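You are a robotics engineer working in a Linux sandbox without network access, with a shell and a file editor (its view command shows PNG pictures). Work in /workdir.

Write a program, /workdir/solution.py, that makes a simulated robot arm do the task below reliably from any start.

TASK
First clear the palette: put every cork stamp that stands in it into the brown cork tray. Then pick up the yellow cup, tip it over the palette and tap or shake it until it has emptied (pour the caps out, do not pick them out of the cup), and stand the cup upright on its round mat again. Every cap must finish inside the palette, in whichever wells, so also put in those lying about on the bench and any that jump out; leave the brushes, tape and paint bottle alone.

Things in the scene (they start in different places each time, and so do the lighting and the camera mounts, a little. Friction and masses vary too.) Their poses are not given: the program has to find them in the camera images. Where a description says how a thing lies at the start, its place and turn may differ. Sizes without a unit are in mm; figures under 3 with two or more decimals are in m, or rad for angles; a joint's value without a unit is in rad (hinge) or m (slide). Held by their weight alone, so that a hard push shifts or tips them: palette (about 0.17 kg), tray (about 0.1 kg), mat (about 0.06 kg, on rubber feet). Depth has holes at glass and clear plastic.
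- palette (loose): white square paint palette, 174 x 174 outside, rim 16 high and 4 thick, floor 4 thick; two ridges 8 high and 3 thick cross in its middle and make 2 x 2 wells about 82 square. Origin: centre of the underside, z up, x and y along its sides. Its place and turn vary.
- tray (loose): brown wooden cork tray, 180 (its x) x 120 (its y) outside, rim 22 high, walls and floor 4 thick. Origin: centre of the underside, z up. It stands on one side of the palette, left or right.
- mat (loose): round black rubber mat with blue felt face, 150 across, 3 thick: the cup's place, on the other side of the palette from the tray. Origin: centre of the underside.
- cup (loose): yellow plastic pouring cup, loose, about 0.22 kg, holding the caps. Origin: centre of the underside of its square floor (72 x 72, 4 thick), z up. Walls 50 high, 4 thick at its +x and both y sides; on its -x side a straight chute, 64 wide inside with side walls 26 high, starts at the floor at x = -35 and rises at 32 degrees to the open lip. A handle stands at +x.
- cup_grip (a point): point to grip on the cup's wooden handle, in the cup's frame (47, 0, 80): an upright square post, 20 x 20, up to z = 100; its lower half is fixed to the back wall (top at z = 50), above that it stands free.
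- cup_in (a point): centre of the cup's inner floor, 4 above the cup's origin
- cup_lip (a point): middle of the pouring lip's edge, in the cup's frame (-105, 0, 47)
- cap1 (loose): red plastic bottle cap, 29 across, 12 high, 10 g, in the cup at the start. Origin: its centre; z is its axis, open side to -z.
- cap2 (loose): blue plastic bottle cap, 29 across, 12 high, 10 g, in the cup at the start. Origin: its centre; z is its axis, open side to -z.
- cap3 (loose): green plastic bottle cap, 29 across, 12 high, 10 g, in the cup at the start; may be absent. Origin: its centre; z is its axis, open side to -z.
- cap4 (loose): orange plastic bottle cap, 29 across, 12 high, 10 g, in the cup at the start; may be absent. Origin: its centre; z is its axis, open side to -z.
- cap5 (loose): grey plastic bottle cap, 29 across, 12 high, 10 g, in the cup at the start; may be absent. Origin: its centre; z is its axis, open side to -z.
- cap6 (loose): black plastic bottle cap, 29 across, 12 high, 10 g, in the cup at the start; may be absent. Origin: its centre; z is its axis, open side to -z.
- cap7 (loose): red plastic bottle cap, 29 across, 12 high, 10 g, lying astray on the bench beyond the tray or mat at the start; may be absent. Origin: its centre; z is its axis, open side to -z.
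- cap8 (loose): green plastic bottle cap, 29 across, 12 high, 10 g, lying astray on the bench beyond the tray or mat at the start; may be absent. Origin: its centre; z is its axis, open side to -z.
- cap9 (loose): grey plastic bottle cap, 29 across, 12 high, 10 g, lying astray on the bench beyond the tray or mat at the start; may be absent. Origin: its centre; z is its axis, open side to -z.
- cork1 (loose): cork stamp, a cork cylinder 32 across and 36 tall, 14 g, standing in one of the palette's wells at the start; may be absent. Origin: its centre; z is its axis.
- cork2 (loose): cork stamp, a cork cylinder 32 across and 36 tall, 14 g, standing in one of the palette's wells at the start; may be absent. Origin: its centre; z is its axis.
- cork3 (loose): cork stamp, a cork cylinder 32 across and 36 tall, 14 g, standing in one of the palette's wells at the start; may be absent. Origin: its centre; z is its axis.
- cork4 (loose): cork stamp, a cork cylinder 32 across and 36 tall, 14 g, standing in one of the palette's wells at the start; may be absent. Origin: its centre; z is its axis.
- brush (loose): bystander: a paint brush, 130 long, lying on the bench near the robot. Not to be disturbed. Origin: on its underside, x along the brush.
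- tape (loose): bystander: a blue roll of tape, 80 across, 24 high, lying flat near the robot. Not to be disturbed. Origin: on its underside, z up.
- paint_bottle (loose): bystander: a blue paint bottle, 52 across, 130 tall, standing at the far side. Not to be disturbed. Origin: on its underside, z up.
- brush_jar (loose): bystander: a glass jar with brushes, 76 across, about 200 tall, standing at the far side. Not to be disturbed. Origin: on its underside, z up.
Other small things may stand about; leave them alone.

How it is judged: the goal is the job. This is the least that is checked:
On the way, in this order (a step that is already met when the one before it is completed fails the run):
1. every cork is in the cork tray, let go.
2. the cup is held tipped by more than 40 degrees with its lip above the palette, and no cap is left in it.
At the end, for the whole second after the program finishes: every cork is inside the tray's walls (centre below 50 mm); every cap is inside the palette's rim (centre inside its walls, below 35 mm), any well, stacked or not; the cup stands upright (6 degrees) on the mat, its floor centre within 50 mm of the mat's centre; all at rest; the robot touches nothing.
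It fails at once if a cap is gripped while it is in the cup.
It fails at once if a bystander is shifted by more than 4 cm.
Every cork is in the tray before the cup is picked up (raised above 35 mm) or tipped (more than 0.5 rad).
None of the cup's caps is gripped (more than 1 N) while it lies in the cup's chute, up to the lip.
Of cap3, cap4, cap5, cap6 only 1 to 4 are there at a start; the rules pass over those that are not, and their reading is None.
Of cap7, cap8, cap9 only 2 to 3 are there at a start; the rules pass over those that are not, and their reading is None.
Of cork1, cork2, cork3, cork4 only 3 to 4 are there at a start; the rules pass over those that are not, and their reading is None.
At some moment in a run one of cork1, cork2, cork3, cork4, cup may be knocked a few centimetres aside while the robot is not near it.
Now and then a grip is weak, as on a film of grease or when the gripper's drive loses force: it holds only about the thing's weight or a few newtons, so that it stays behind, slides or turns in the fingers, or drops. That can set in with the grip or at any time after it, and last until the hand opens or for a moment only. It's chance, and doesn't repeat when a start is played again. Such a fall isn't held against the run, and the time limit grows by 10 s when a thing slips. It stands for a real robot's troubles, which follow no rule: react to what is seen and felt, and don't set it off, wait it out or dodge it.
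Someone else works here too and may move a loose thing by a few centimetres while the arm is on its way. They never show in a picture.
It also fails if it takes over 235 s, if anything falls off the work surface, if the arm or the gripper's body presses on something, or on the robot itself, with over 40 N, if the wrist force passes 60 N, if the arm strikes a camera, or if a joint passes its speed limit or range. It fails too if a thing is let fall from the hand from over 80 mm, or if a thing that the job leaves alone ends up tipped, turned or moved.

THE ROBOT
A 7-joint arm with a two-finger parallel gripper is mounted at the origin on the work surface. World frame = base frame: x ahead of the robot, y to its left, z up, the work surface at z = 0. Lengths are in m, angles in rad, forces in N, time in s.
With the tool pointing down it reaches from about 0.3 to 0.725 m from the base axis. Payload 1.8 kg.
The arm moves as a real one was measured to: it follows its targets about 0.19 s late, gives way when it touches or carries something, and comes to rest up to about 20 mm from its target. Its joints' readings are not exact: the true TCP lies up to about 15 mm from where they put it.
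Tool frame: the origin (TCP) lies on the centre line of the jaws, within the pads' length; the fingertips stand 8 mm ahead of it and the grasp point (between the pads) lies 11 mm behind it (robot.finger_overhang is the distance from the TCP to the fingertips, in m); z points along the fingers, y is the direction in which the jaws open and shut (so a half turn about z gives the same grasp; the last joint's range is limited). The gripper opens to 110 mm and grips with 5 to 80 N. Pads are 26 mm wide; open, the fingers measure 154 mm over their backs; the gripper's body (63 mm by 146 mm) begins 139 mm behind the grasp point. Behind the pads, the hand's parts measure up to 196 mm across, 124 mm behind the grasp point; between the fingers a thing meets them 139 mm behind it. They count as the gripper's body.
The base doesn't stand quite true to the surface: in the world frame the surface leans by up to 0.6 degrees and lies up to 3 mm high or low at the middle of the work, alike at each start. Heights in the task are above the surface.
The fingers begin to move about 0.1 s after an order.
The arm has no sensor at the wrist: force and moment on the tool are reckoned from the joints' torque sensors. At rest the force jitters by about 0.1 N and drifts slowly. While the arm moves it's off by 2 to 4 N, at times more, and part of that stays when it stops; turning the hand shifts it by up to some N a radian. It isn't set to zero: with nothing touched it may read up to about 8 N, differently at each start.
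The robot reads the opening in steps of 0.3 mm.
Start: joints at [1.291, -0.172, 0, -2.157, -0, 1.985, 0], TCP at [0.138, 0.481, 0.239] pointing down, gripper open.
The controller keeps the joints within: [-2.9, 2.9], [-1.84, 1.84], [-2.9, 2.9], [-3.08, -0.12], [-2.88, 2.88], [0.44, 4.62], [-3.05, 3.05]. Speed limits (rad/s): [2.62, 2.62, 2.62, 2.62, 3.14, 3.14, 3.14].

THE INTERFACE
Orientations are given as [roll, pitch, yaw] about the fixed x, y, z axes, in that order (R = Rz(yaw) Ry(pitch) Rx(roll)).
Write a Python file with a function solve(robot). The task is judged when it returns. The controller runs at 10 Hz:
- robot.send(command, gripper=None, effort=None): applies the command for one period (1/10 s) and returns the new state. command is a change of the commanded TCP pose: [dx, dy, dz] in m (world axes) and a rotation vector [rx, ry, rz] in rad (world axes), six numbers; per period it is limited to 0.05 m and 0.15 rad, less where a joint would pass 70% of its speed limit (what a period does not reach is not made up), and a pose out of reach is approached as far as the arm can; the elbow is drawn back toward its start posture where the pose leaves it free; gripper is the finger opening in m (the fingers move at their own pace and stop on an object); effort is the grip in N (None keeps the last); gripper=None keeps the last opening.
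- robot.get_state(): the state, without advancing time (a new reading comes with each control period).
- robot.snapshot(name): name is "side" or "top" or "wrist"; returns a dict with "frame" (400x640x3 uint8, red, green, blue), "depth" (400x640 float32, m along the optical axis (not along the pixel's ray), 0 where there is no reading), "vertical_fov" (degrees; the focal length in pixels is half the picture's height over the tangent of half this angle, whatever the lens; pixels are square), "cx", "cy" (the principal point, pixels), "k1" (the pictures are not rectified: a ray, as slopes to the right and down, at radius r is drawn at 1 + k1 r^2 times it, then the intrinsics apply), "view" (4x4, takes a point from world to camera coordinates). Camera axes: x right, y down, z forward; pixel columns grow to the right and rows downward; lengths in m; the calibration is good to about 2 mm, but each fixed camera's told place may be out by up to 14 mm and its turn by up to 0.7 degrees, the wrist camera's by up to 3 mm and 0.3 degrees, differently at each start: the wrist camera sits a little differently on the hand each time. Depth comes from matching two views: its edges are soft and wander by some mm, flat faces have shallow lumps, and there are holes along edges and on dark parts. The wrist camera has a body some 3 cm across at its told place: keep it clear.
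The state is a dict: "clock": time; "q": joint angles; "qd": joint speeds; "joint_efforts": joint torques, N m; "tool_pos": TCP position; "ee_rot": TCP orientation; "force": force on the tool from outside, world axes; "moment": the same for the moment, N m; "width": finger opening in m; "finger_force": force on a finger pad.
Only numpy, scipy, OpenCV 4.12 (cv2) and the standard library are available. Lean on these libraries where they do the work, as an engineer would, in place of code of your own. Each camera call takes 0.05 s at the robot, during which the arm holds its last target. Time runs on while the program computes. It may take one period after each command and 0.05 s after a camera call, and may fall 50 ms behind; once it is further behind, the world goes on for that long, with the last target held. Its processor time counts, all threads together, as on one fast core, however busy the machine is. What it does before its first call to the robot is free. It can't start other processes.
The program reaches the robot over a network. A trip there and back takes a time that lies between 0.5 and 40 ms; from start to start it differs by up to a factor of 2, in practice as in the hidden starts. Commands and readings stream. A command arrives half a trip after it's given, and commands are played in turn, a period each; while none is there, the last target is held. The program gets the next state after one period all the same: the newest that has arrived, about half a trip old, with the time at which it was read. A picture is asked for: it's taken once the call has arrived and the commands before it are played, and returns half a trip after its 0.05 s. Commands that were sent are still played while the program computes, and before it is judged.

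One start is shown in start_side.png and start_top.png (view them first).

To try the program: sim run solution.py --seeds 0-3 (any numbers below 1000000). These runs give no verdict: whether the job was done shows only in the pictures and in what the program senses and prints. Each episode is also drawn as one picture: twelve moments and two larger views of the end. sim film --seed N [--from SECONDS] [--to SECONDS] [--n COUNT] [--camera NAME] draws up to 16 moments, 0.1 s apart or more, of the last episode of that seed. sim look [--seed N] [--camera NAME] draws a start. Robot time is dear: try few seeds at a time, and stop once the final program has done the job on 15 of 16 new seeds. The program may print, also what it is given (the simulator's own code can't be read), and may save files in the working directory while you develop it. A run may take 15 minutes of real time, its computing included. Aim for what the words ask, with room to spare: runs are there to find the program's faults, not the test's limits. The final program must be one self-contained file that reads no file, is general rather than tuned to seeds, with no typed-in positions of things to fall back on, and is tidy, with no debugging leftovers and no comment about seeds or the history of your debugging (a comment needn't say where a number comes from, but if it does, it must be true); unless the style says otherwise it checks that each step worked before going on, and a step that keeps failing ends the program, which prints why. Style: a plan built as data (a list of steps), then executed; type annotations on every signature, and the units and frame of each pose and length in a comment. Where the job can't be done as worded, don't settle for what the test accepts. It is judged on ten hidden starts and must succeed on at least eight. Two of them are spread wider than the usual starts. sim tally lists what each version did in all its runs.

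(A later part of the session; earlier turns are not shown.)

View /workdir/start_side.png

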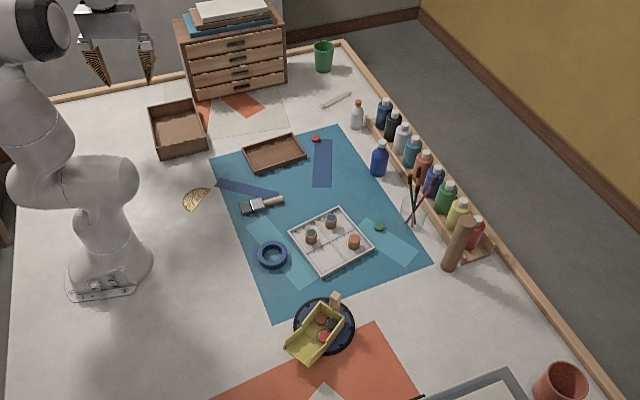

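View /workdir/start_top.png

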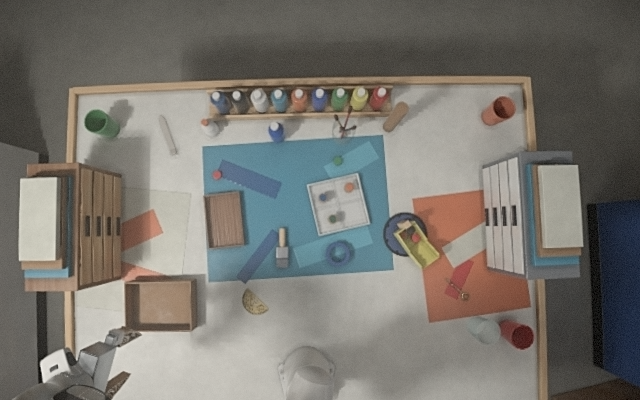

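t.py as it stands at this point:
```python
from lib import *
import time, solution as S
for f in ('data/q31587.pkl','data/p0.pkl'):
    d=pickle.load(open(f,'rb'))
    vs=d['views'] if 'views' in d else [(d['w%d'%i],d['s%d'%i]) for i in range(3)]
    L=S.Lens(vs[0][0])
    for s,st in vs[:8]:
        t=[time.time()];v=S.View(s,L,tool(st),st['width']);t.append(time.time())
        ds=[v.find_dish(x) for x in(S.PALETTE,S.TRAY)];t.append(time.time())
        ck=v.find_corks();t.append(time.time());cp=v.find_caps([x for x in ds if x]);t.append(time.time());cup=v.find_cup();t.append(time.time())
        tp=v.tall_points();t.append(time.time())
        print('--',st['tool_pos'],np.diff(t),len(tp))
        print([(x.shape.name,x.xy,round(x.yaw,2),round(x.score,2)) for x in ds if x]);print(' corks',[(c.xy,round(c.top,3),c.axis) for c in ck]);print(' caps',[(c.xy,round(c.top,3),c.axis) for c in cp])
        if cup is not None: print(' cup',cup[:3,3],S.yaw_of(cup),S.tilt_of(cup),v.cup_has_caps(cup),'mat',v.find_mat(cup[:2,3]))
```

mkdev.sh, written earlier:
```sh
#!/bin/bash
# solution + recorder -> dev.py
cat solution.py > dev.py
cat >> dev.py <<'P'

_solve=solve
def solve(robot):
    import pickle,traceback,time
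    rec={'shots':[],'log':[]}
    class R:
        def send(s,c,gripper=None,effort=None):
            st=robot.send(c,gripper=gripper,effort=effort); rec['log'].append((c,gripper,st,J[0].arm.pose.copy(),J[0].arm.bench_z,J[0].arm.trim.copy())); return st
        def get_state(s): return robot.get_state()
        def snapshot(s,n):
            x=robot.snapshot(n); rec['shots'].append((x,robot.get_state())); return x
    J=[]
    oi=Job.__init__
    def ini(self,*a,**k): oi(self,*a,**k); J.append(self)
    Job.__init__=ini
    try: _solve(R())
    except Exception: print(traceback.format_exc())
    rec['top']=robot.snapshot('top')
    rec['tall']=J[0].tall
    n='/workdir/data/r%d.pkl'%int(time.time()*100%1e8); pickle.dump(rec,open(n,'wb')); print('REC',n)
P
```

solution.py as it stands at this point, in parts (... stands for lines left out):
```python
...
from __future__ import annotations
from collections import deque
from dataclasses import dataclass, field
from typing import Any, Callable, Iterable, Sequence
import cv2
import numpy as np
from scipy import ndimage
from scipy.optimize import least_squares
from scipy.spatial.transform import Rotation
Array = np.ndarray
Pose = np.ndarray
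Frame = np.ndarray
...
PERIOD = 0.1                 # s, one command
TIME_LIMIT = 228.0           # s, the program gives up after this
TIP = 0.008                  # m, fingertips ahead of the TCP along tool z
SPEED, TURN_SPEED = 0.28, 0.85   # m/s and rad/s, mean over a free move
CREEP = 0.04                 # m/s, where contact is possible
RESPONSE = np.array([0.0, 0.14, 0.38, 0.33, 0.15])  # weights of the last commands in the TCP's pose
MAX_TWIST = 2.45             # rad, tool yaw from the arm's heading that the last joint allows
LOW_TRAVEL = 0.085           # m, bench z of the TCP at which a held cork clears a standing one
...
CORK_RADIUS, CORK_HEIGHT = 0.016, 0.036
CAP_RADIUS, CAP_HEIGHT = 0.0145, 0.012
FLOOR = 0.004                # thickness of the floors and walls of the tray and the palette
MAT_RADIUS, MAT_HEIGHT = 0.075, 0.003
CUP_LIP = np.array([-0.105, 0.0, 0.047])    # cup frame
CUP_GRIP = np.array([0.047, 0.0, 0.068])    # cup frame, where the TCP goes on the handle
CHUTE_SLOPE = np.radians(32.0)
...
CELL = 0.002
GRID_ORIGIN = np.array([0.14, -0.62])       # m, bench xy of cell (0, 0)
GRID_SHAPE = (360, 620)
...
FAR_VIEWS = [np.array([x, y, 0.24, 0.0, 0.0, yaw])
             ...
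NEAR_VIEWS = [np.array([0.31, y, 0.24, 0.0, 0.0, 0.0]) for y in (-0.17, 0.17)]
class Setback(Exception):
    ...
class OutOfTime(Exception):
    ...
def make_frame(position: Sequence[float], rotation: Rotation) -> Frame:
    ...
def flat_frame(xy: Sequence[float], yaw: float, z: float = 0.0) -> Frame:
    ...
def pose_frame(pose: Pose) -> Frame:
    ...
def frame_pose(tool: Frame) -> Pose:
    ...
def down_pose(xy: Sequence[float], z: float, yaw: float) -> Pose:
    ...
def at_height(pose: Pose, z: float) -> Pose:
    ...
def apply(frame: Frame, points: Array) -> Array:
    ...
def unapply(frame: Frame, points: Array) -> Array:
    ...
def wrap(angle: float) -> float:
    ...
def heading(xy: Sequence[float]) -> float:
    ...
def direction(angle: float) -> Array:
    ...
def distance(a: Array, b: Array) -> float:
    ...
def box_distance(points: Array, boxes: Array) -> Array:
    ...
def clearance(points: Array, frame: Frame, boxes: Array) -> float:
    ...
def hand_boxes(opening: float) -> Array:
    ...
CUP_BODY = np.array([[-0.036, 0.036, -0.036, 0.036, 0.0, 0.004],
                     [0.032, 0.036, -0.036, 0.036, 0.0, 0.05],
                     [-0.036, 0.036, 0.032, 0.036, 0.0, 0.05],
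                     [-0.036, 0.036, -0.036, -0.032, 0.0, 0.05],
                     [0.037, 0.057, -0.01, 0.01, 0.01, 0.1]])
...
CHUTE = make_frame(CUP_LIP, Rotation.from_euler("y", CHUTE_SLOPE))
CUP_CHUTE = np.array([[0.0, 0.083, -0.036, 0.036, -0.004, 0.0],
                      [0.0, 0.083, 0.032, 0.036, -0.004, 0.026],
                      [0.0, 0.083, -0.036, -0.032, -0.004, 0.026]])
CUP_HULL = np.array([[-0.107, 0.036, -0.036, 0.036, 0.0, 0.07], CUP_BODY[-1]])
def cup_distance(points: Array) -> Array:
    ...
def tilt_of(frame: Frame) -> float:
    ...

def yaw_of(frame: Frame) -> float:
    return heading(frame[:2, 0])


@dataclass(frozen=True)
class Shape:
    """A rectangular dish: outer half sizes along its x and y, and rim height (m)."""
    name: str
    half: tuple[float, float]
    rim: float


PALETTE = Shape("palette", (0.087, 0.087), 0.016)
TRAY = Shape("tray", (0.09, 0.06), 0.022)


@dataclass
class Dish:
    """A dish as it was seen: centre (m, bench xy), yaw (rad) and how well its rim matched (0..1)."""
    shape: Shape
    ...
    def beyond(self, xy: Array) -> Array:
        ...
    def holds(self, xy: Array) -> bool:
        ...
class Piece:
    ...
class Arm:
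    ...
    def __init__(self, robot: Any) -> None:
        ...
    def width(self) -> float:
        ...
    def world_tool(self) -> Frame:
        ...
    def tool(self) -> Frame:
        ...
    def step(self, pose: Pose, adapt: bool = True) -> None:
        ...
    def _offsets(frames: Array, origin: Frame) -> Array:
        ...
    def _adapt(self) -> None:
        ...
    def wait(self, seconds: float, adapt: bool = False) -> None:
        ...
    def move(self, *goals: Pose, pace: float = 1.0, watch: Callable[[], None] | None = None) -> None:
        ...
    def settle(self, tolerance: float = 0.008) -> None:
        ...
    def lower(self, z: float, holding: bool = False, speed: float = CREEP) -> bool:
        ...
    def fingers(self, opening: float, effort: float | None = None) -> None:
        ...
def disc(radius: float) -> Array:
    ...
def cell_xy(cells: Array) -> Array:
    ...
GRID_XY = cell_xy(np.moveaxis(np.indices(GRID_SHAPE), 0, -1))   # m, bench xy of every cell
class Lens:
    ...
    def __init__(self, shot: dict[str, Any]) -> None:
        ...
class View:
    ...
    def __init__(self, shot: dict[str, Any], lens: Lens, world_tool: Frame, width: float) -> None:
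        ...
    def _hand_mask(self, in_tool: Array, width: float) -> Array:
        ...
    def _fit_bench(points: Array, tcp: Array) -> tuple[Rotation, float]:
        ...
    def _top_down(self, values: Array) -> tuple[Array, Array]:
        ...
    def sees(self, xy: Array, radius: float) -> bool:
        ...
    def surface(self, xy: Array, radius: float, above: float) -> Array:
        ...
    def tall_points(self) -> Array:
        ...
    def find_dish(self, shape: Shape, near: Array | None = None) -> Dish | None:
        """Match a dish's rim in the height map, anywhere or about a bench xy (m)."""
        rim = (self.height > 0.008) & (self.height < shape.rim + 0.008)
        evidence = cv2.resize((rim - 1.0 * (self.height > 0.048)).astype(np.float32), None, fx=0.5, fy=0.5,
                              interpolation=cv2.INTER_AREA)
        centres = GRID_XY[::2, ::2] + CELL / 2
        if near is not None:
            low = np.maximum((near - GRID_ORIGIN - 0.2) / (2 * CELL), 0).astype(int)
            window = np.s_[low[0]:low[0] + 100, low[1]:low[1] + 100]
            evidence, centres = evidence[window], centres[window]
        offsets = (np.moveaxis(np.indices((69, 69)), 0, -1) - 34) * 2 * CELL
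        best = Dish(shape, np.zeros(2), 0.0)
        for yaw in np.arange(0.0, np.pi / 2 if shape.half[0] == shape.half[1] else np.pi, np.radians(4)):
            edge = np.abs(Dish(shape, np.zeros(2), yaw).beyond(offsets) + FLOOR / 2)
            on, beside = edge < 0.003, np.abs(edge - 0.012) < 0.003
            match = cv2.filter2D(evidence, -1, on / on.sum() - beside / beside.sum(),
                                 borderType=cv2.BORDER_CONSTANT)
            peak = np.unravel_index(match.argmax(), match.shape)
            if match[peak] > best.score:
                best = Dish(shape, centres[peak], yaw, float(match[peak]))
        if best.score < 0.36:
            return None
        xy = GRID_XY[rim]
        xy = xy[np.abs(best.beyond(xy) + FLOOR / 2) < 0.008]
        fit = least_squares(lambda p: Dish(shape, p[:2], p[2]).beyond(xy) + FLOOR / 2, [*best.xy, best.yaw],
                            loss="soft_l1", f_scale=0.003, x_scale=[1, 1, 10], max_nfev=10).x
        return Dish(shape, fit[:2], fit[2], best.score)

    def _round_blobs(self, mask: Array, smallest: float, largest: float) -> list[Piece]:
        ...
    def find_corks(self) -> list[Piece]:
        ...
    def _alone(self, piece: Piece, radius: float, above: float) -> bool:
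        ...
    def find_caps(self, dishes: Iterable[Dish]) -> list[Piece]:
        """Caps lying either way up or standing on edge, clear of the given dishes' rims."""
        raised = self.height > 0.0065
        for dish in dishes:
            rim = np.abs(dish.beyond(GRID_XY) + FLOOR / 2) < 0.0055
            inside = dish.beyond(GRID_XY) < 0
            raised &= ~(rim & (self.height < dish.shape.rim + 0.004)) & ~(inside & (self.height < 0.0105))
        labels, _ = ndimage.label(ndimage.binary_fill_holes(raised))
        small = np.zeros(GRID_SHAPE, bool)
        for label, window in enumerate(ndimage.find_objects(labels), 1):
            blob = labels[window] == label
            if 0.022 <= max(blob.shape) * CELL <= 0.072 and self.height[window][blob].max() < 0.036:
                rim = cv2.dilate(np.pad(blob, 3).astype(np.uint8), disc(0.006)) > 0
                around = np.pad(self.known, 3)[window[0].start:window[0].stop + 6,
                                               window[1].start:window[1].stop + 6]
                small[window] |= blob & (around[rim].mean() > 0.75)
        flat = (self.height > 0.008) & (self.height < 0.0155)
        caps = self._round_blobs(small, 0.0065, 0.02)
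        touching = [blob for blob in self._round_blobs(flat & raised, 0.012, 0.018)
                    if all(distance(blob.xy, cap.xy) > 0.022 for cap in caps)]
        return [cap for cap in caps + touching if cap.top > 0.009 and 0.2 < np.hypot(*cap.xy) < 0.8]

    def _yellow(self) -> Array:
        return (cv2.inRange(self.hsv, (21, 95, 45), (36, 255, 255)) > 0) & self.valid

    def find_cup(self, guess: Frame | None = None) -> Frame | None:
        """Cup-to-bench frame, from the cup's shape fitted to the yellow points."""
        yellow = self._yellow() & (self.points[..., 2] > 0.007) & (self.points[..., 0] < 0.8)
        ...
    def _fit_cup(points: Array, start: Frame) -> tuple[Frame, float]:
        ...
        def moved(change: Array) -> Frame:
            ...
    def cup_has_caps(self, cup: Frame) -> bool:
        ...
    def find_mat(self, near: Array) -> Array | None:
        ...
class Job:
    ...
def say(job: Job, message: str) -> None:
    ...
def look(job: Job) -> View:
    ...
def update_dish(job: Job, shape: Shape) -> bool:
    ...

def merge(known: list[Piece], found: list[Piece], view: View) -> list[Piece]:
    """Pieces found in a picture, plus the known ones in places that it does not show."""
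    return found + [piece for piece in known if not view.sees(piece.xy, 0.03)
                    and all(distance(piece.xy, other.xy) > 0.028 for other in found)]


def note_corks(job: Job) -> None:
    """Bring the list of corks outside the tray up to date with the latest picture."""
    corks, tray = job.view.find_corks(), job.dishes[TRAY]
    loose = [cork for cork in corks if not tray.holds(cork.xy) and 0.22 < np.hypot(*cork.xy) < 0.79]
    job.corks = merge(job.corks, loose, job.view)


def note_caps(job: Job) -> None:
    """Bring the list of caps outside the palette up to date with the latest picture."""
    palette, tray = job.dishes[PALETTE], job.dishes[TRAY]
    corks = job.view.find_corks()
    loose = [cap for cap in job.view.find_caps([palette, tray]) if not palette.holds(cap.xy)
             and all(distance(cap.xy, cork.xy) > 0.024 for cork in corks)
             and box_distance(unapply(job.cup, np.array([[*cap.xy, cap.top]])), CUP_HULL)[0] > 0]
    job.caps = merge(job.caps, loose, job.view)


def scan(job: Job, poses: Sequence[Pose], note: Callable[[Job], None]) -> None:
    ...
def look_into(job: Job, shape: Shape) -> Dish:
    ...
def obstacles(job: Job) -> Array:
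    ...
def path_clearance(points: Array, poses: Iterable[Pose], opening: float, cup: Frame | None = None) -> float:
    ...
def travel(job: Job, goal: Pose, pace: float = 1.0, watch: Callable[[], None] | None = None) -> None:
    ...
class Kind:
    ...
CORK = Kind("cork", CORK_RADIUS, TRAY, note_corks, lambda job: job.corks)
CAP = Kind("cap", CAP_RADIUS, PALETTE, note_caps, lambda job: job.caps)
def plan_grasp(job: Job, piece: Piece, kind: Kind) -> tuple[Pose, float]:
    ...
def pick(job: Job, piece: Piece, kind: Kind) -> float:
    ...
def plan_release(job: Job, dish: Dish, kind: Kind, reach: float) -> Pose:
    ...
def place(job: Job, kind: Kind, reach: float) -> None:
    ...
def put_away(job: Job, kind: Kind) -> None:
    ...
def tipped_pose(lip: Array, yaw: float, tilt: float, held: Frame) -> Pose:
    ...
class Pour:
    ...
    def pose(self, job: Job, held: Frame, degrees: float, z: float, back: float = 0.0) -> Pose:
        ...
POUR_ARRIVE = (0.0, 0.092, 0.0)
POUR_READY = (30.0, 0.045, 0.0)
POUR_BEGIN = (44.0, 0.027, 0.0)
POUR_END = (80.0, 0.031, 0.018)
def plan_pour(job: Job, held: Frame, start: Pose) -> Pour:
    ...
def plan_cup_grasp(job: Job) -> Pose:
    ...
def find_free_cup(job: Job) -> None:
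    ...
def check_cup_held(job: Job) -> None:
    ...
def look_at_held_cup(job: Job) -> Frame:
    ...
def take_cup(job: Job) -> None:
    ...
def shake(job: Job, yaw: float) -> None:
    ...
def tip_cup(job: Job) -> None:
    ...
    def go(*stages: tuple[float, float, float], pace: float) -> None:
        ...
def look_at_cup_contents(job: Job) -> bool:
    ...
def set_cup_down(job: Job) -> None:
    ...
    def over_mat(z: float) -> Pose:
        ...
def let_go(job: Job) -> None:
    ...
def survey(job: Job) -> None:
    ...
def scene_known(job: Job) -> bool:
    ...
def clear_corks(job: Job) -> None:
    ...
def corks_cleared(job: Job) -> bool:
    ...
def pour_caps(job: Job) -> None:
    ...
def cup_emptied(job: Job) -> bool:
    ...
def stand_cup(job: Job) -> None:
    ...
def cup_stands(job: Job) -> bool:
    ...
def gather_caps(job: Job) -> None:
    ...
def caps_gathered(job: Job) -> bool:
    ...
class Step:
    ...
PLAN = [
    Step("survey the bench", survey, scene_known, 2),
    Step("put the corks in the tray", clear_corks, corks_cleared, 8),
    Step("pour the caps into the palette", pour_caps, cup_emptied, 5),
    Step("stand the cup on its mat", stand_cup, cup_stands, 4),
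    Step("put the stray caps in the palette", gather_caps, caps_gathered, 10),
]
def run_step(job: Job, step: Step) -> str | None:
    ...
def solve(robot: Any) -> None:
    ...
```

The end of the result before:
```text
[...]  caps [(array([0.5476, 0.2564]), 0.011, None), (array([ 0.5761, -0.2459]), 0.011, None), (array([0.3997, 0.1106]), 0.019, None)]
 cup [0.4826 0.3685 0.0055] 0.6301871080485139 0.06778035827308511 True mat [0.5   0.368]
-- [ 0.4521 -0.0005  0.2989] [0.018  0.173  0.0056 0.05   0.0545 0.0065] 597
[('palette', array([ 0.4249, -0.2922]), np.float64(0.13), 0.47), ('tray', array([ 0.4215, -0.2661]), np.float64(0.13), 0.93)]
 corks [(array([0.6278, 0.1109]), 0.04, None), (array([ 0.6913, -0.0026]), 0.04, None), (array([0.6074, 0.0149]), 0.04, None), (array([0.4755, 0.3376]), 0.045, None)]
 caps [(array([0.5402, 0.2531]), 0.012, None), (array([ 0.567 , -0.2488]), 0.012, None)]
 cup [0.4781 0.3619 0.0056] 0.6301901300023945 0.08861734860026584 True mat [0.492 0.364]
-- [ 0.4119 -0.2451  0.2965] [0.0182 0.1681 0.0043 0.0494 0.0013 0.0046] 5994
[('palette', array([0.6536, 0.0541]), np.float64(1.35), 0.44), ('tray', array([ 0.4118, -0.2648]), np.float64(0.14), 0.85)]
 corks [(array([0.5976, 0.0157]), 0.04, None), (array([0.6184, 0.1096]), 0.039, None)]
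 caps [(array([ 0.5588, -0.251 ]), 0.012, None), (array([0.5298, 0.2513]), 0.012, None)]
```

```bash
cd /workdir; python3 - <<'E'
s=open('solution.py').read()
def rep(a,b):
    global s
    assert s.count(a)==1,(s.count(a),a); s=s.replace(a,b)
rep('''outer half sizes along its x and y, and rim height (m)."""''','''outer half sizes along its x and y and rim height (m), and its colour."""''')
rep('''    rim: float
''','''    rim: float
    white: bool
''')
rep('0.087), 0.016)','0.087), 0.016, True)');rep('0.06), 0.022)','0.06), 0.022, False)')
rep('''        rim = (self.height > 0.008) & (self.height < shape.rim + 0.008)
''','''        white = -self._top_down(self.hsv[..., 1] / np.float32(-256))[0] < 0.2
        rim = (self.height > 0.008) & (self.height < shape.rim + 0.008) & (white == shape.white)
''')
rep("best.score < 0.36","best.score < 0.42")
a=s.index("        labels, _ = ndimage.label(ndimage.binary_fill");b=s.index("    def _yellow")
s=s[:a]+'''        filled = ndimage.binary_fill_holes(raised)
        labels, _ = ndimage.label(filled)
        single = np.zeros(GRID_SHAPE, bool)
        unseen = cv2.dilate((~self.known).astype(np.uint8), disc(0.004)) > 0
        for label, window in enumerate(ndimage.find_objects(labels), 1):
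            blob = labels[window] == label
            if 0.022 <= max(blob.shape) * CELL <= 0.042 and self.height[window][blob].max() < 0.036:
                single[window] |= blob & (unseen[window][blob].mean() < 0.3)
        caps = self._round_blobs(single, 0.0065, 0.02)
        flat = (self.height > 0.008) & (self.height < 0.0155)
        touching = [blob for blob in self._round_blobs(flat & raised, 0.0125, 0.018)
                    if all(distance(blob.xy, cap.xy) > 0.022 for cap in caps)]
        return [cap for cap in caps + touching if cap.top > 0.009 and 0.2 < np.hypot(*cap.xy) < 0.8]

'''+s[b:]
rep('''    loose = [cork for cork in corks if not tray.holds(cork.xy) and 0.22 < np.hypot(*cork.xy) < 0.79]
''','''    loose = [cork for cork in corks if not tray.holds(cork.xy) and 0.22 < np.hypot(*cork.xy) < 0.79
             and not in_cup(job, cork, 0.012)]
''')
rep('''
             and box_distance(unapply(job.cup, np.array([[*cap.xy, cap.top]])), CUP_HULL)[0] > 0]''',''' and not in_cup(job, cap, 0.005)]''')
rep('''def note_corks(''','''def in_cup(job: Job, piece: Piece, margin: float) -> bool:
    """Whether a piece lies within a margin (m) of the cup's outline."""
    return box_distance(unapply(job.cup, np.array([[*piece.xy, piece.top]])), CUP_HULL)[0] < margin


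def note_corks(''')
open('solution.py','w').write(s)
E
python3 t.py | grep -v corks; ./mkdev.sh; time sim run dev.py --seeds 0
```

```text
-- [0.1372 0.4775 0.2353] [0.0192 0.2009 0.0083 0.05   0.0012 0.0051] 966
[('palette', array([0.58  , 0.0578]), np.float64(1.51), 0.43), ('tray', array([0.532 , 0.3807]), np.float64(3.07), 0.84)]
 caps []
-- [0.4792 0.2673 0.2461] [0.0257 0.1996 0.0044 0.0498 0.0017 0.0044] 5267
[('palette', array([0.5727, 0.044 ]), np.float64(1.53), 0.87), ('tray', array([0.5222, 0.3688]), np.float64(3.08), 0.87)]
 caps [(array([ 0.7221, -0.0808]), 0.011, None), (array([ 0.5668, -0.2684]), 0.011, None), (array([0.6445, 0.2028]), 0.011, None), (array([0.4422, 0.0551]), 0.018, None)]
-- [0.5445 0.0011 0.2465] [0.0188 0.192  0.0053 0.0515 0.0465 0.0047] 1618
[('palette', array([0.5634, 0.0408]), np.float64(1.52), 0.73), ('tray', array([0.5127, 0.3661]), np.float64(3.08), 0.92)]
 caps [(array([ 0.7113, -0.0837]), 0.012, None), (array([ 0.5584, -0.2734]), 0.011, None), (array([0.6372, 0.1994]), 0.012, None)]
 cup [ 0.5439 -0.414   0.0056] -0.8126662572140979 0.05793882015362315 True mat None
-- [ 0.4746 -0.2652  0.2465] [0.0195 0.1932 0.0056 0.0302 0.044  0.0051] 6068
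[('palette', array([0.5539, 0.0418]), np.float64(1.53), 0.88)]
 caps [(array([ 0.5476, -0.2728]), 0.012, None), (array([0.6265, 0.1996]), 0.012, None), (array([ 0.7026, -0.0848]), 0.011, None), (array([0.4257, 0.0515]), 0.018, None)]
 cup [ 0.5295 -0.4145  0.0041] -0.8232401843370885 0.02603011826000219 True mat [ 0.514 -0.424]
-- [0.5409 0.0003 0.1381] [0.0202 0.1967 0.005  0.0536 0.0523 0.0051] 1215
[('palette', array([0.5637, 0.0418]), np.float64(1.54), 0.77), ('tray', array([0.511 , 0.3694]), np.float64(3.07), 0.44)]
 caps [(array([0.6364, 0.2008]), 0.012, None), (array([ 0.56  , -0.2728]), 0.012, None), (array([ 0.7131, -0.0824]), 0.012, None)]
 cup [ 0.5456 -0.409   0.0048] -0.8195529590277693 0.11678095811405391 True mat None
-- [0.4962 0.301  0.1574] [0.0187 0.185  0.0063 0.0305 0.001  0.0067] 3011
[('tray', array([0.5247, 0.3687]), np.float64(3.08), 0.9)]
 caps [(array([0.648 , 0.2039]), 0.012, None)]
-- [ 0.4954 -0.296   0.1572] [0.0191 0.1945 0.0037 0.0107 0.0538 0.0063] 2930
[]
 caps [(array([ 0.5476, -0.2702]), 0.012, None)]
 cup [ 0.5288 -0.4118  0.0041] -0.8301134083509903 0.01733050346643125 True mat [ 0.516 -0.42 ]
-- [ 0.2955 -0.135   0.0996] [0.0216 0.1857 0.004  0.0089 0.0013 0.0036] 0
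[]
 caps []
-- [0.4191 0.2487 0.2957] [0.0195 0.1853 0.0059 0.0459 0.0394 0.0046] 5232
[('palette', array([0.6706, 0.0578]), np.float64(1.35), 0.71), ('tray', array([ 0.4295, -0.2635]), np.float64(0.14), 0.78)]
 caps [(array([0.5476, 0.2564]), 0.011, None), (array([ 0.5761, -0.2459]), 0.011, None), (array([0.3997, 0.1106]), 0.019, None)]
 cup [0.4826 0.3685 0.0055] 0.6301871080485139 0.06778035827308511 True mat [0.5   0.368]
-- [ 0.4521 -0.0005  0.2989] [0.0161 0.1734 0.0054 0.0444 0.0495 0.0047] 597
[('palette', array([0.663 , 0.0546]), np.float64(1.34), 0.44), ('tray', array([ 0.4215, -0.2666]), np.float64(0.13), 0.89)]
 caps [(array([0.5402, 0.2531]), 0.012, None), (array([ 0.567 , -0.2488]), 0.012, None)]
 cup [0.4781 0.3619 0.0056] 0.6301901300023945 0.08861734860026584 True mat [0.492 0.364]
-- [ 0.4119 -0.2451  0.2965] [0.0133 0.1743 0.0035 0.0449 0.0013 0.004 ] 5994
[('palette', array([0.6536, 0.0539]), np.float64(1.35), 0.45), ('tray', array([ 0.4122, -0.2658]), np.float64(0.14), 0.63)]
 caps [(array([ 0.5588, -0.251 ]), 0.012, None), (array([0.5298, 0.2513]), 0.012, None)]
seed 0: ran (193.53 s, 4.67 s of it while the program computed)
  peaks (forces smoothed over 0.04 s; joint_speed as a share of its limit): {'wrist_N': 3.07, 'joint_speed': 0.6}; upsets: ['cork2 knocked at 41.4 s']
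  printed:
    [  7.0 s] done: survey the bench
    [ 22.1 s] put a cork in the tray
    [ 35.4 s] put a cork in the tray
    [ 48.5 s] put a cork in the tray
    [ 63.1 s] put a cork in the tray
    [ 67.0 s] done: put the corks in the tray
    [ 91.8 s] done: pour the caps into the palette
    [100.8 s] done: stand the cup on its mat
    [116.6 s] put the stray caps in the palette: the check afterwards shows that there is more to do
    [125.7 s] put the stray caps in the palette: the cap did not come up with the fingers
    [134.0 s] put the stray caps in the palette: the cap did not come up with the fingers
    [142.3 s] put the stray caps in the palette: the cap did not come up with the fingers
    [150.6 s] put the stray caps in the palette: the cap did not come up with the fingers
    [158.9 s] put the stray caps in the palette: the cap did not come up with the fingers
    [167.2 s] put the stray caps in the palette: the cap did not come up with the fingers
    [175.5 s] put the stray caps in the palette: the cap did not come up with the fingers
    [183.8 s] put the stray caps in the palette: the cap did not come up with the fingers
    [192.0 s] put the stray caps in the palette: the cap did not come up with the fingers
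    [192.0 s] giving up, could not put the stray caps in the palette: the cap did not come up with the fingers
    REC /workdir/data/r22082975.pkl
seed 0 drawn, picture: /workdir/pics/film_5_0.png
1 run

real	3m27.326s
user	0m0.021s
sys	0m0.007s
```

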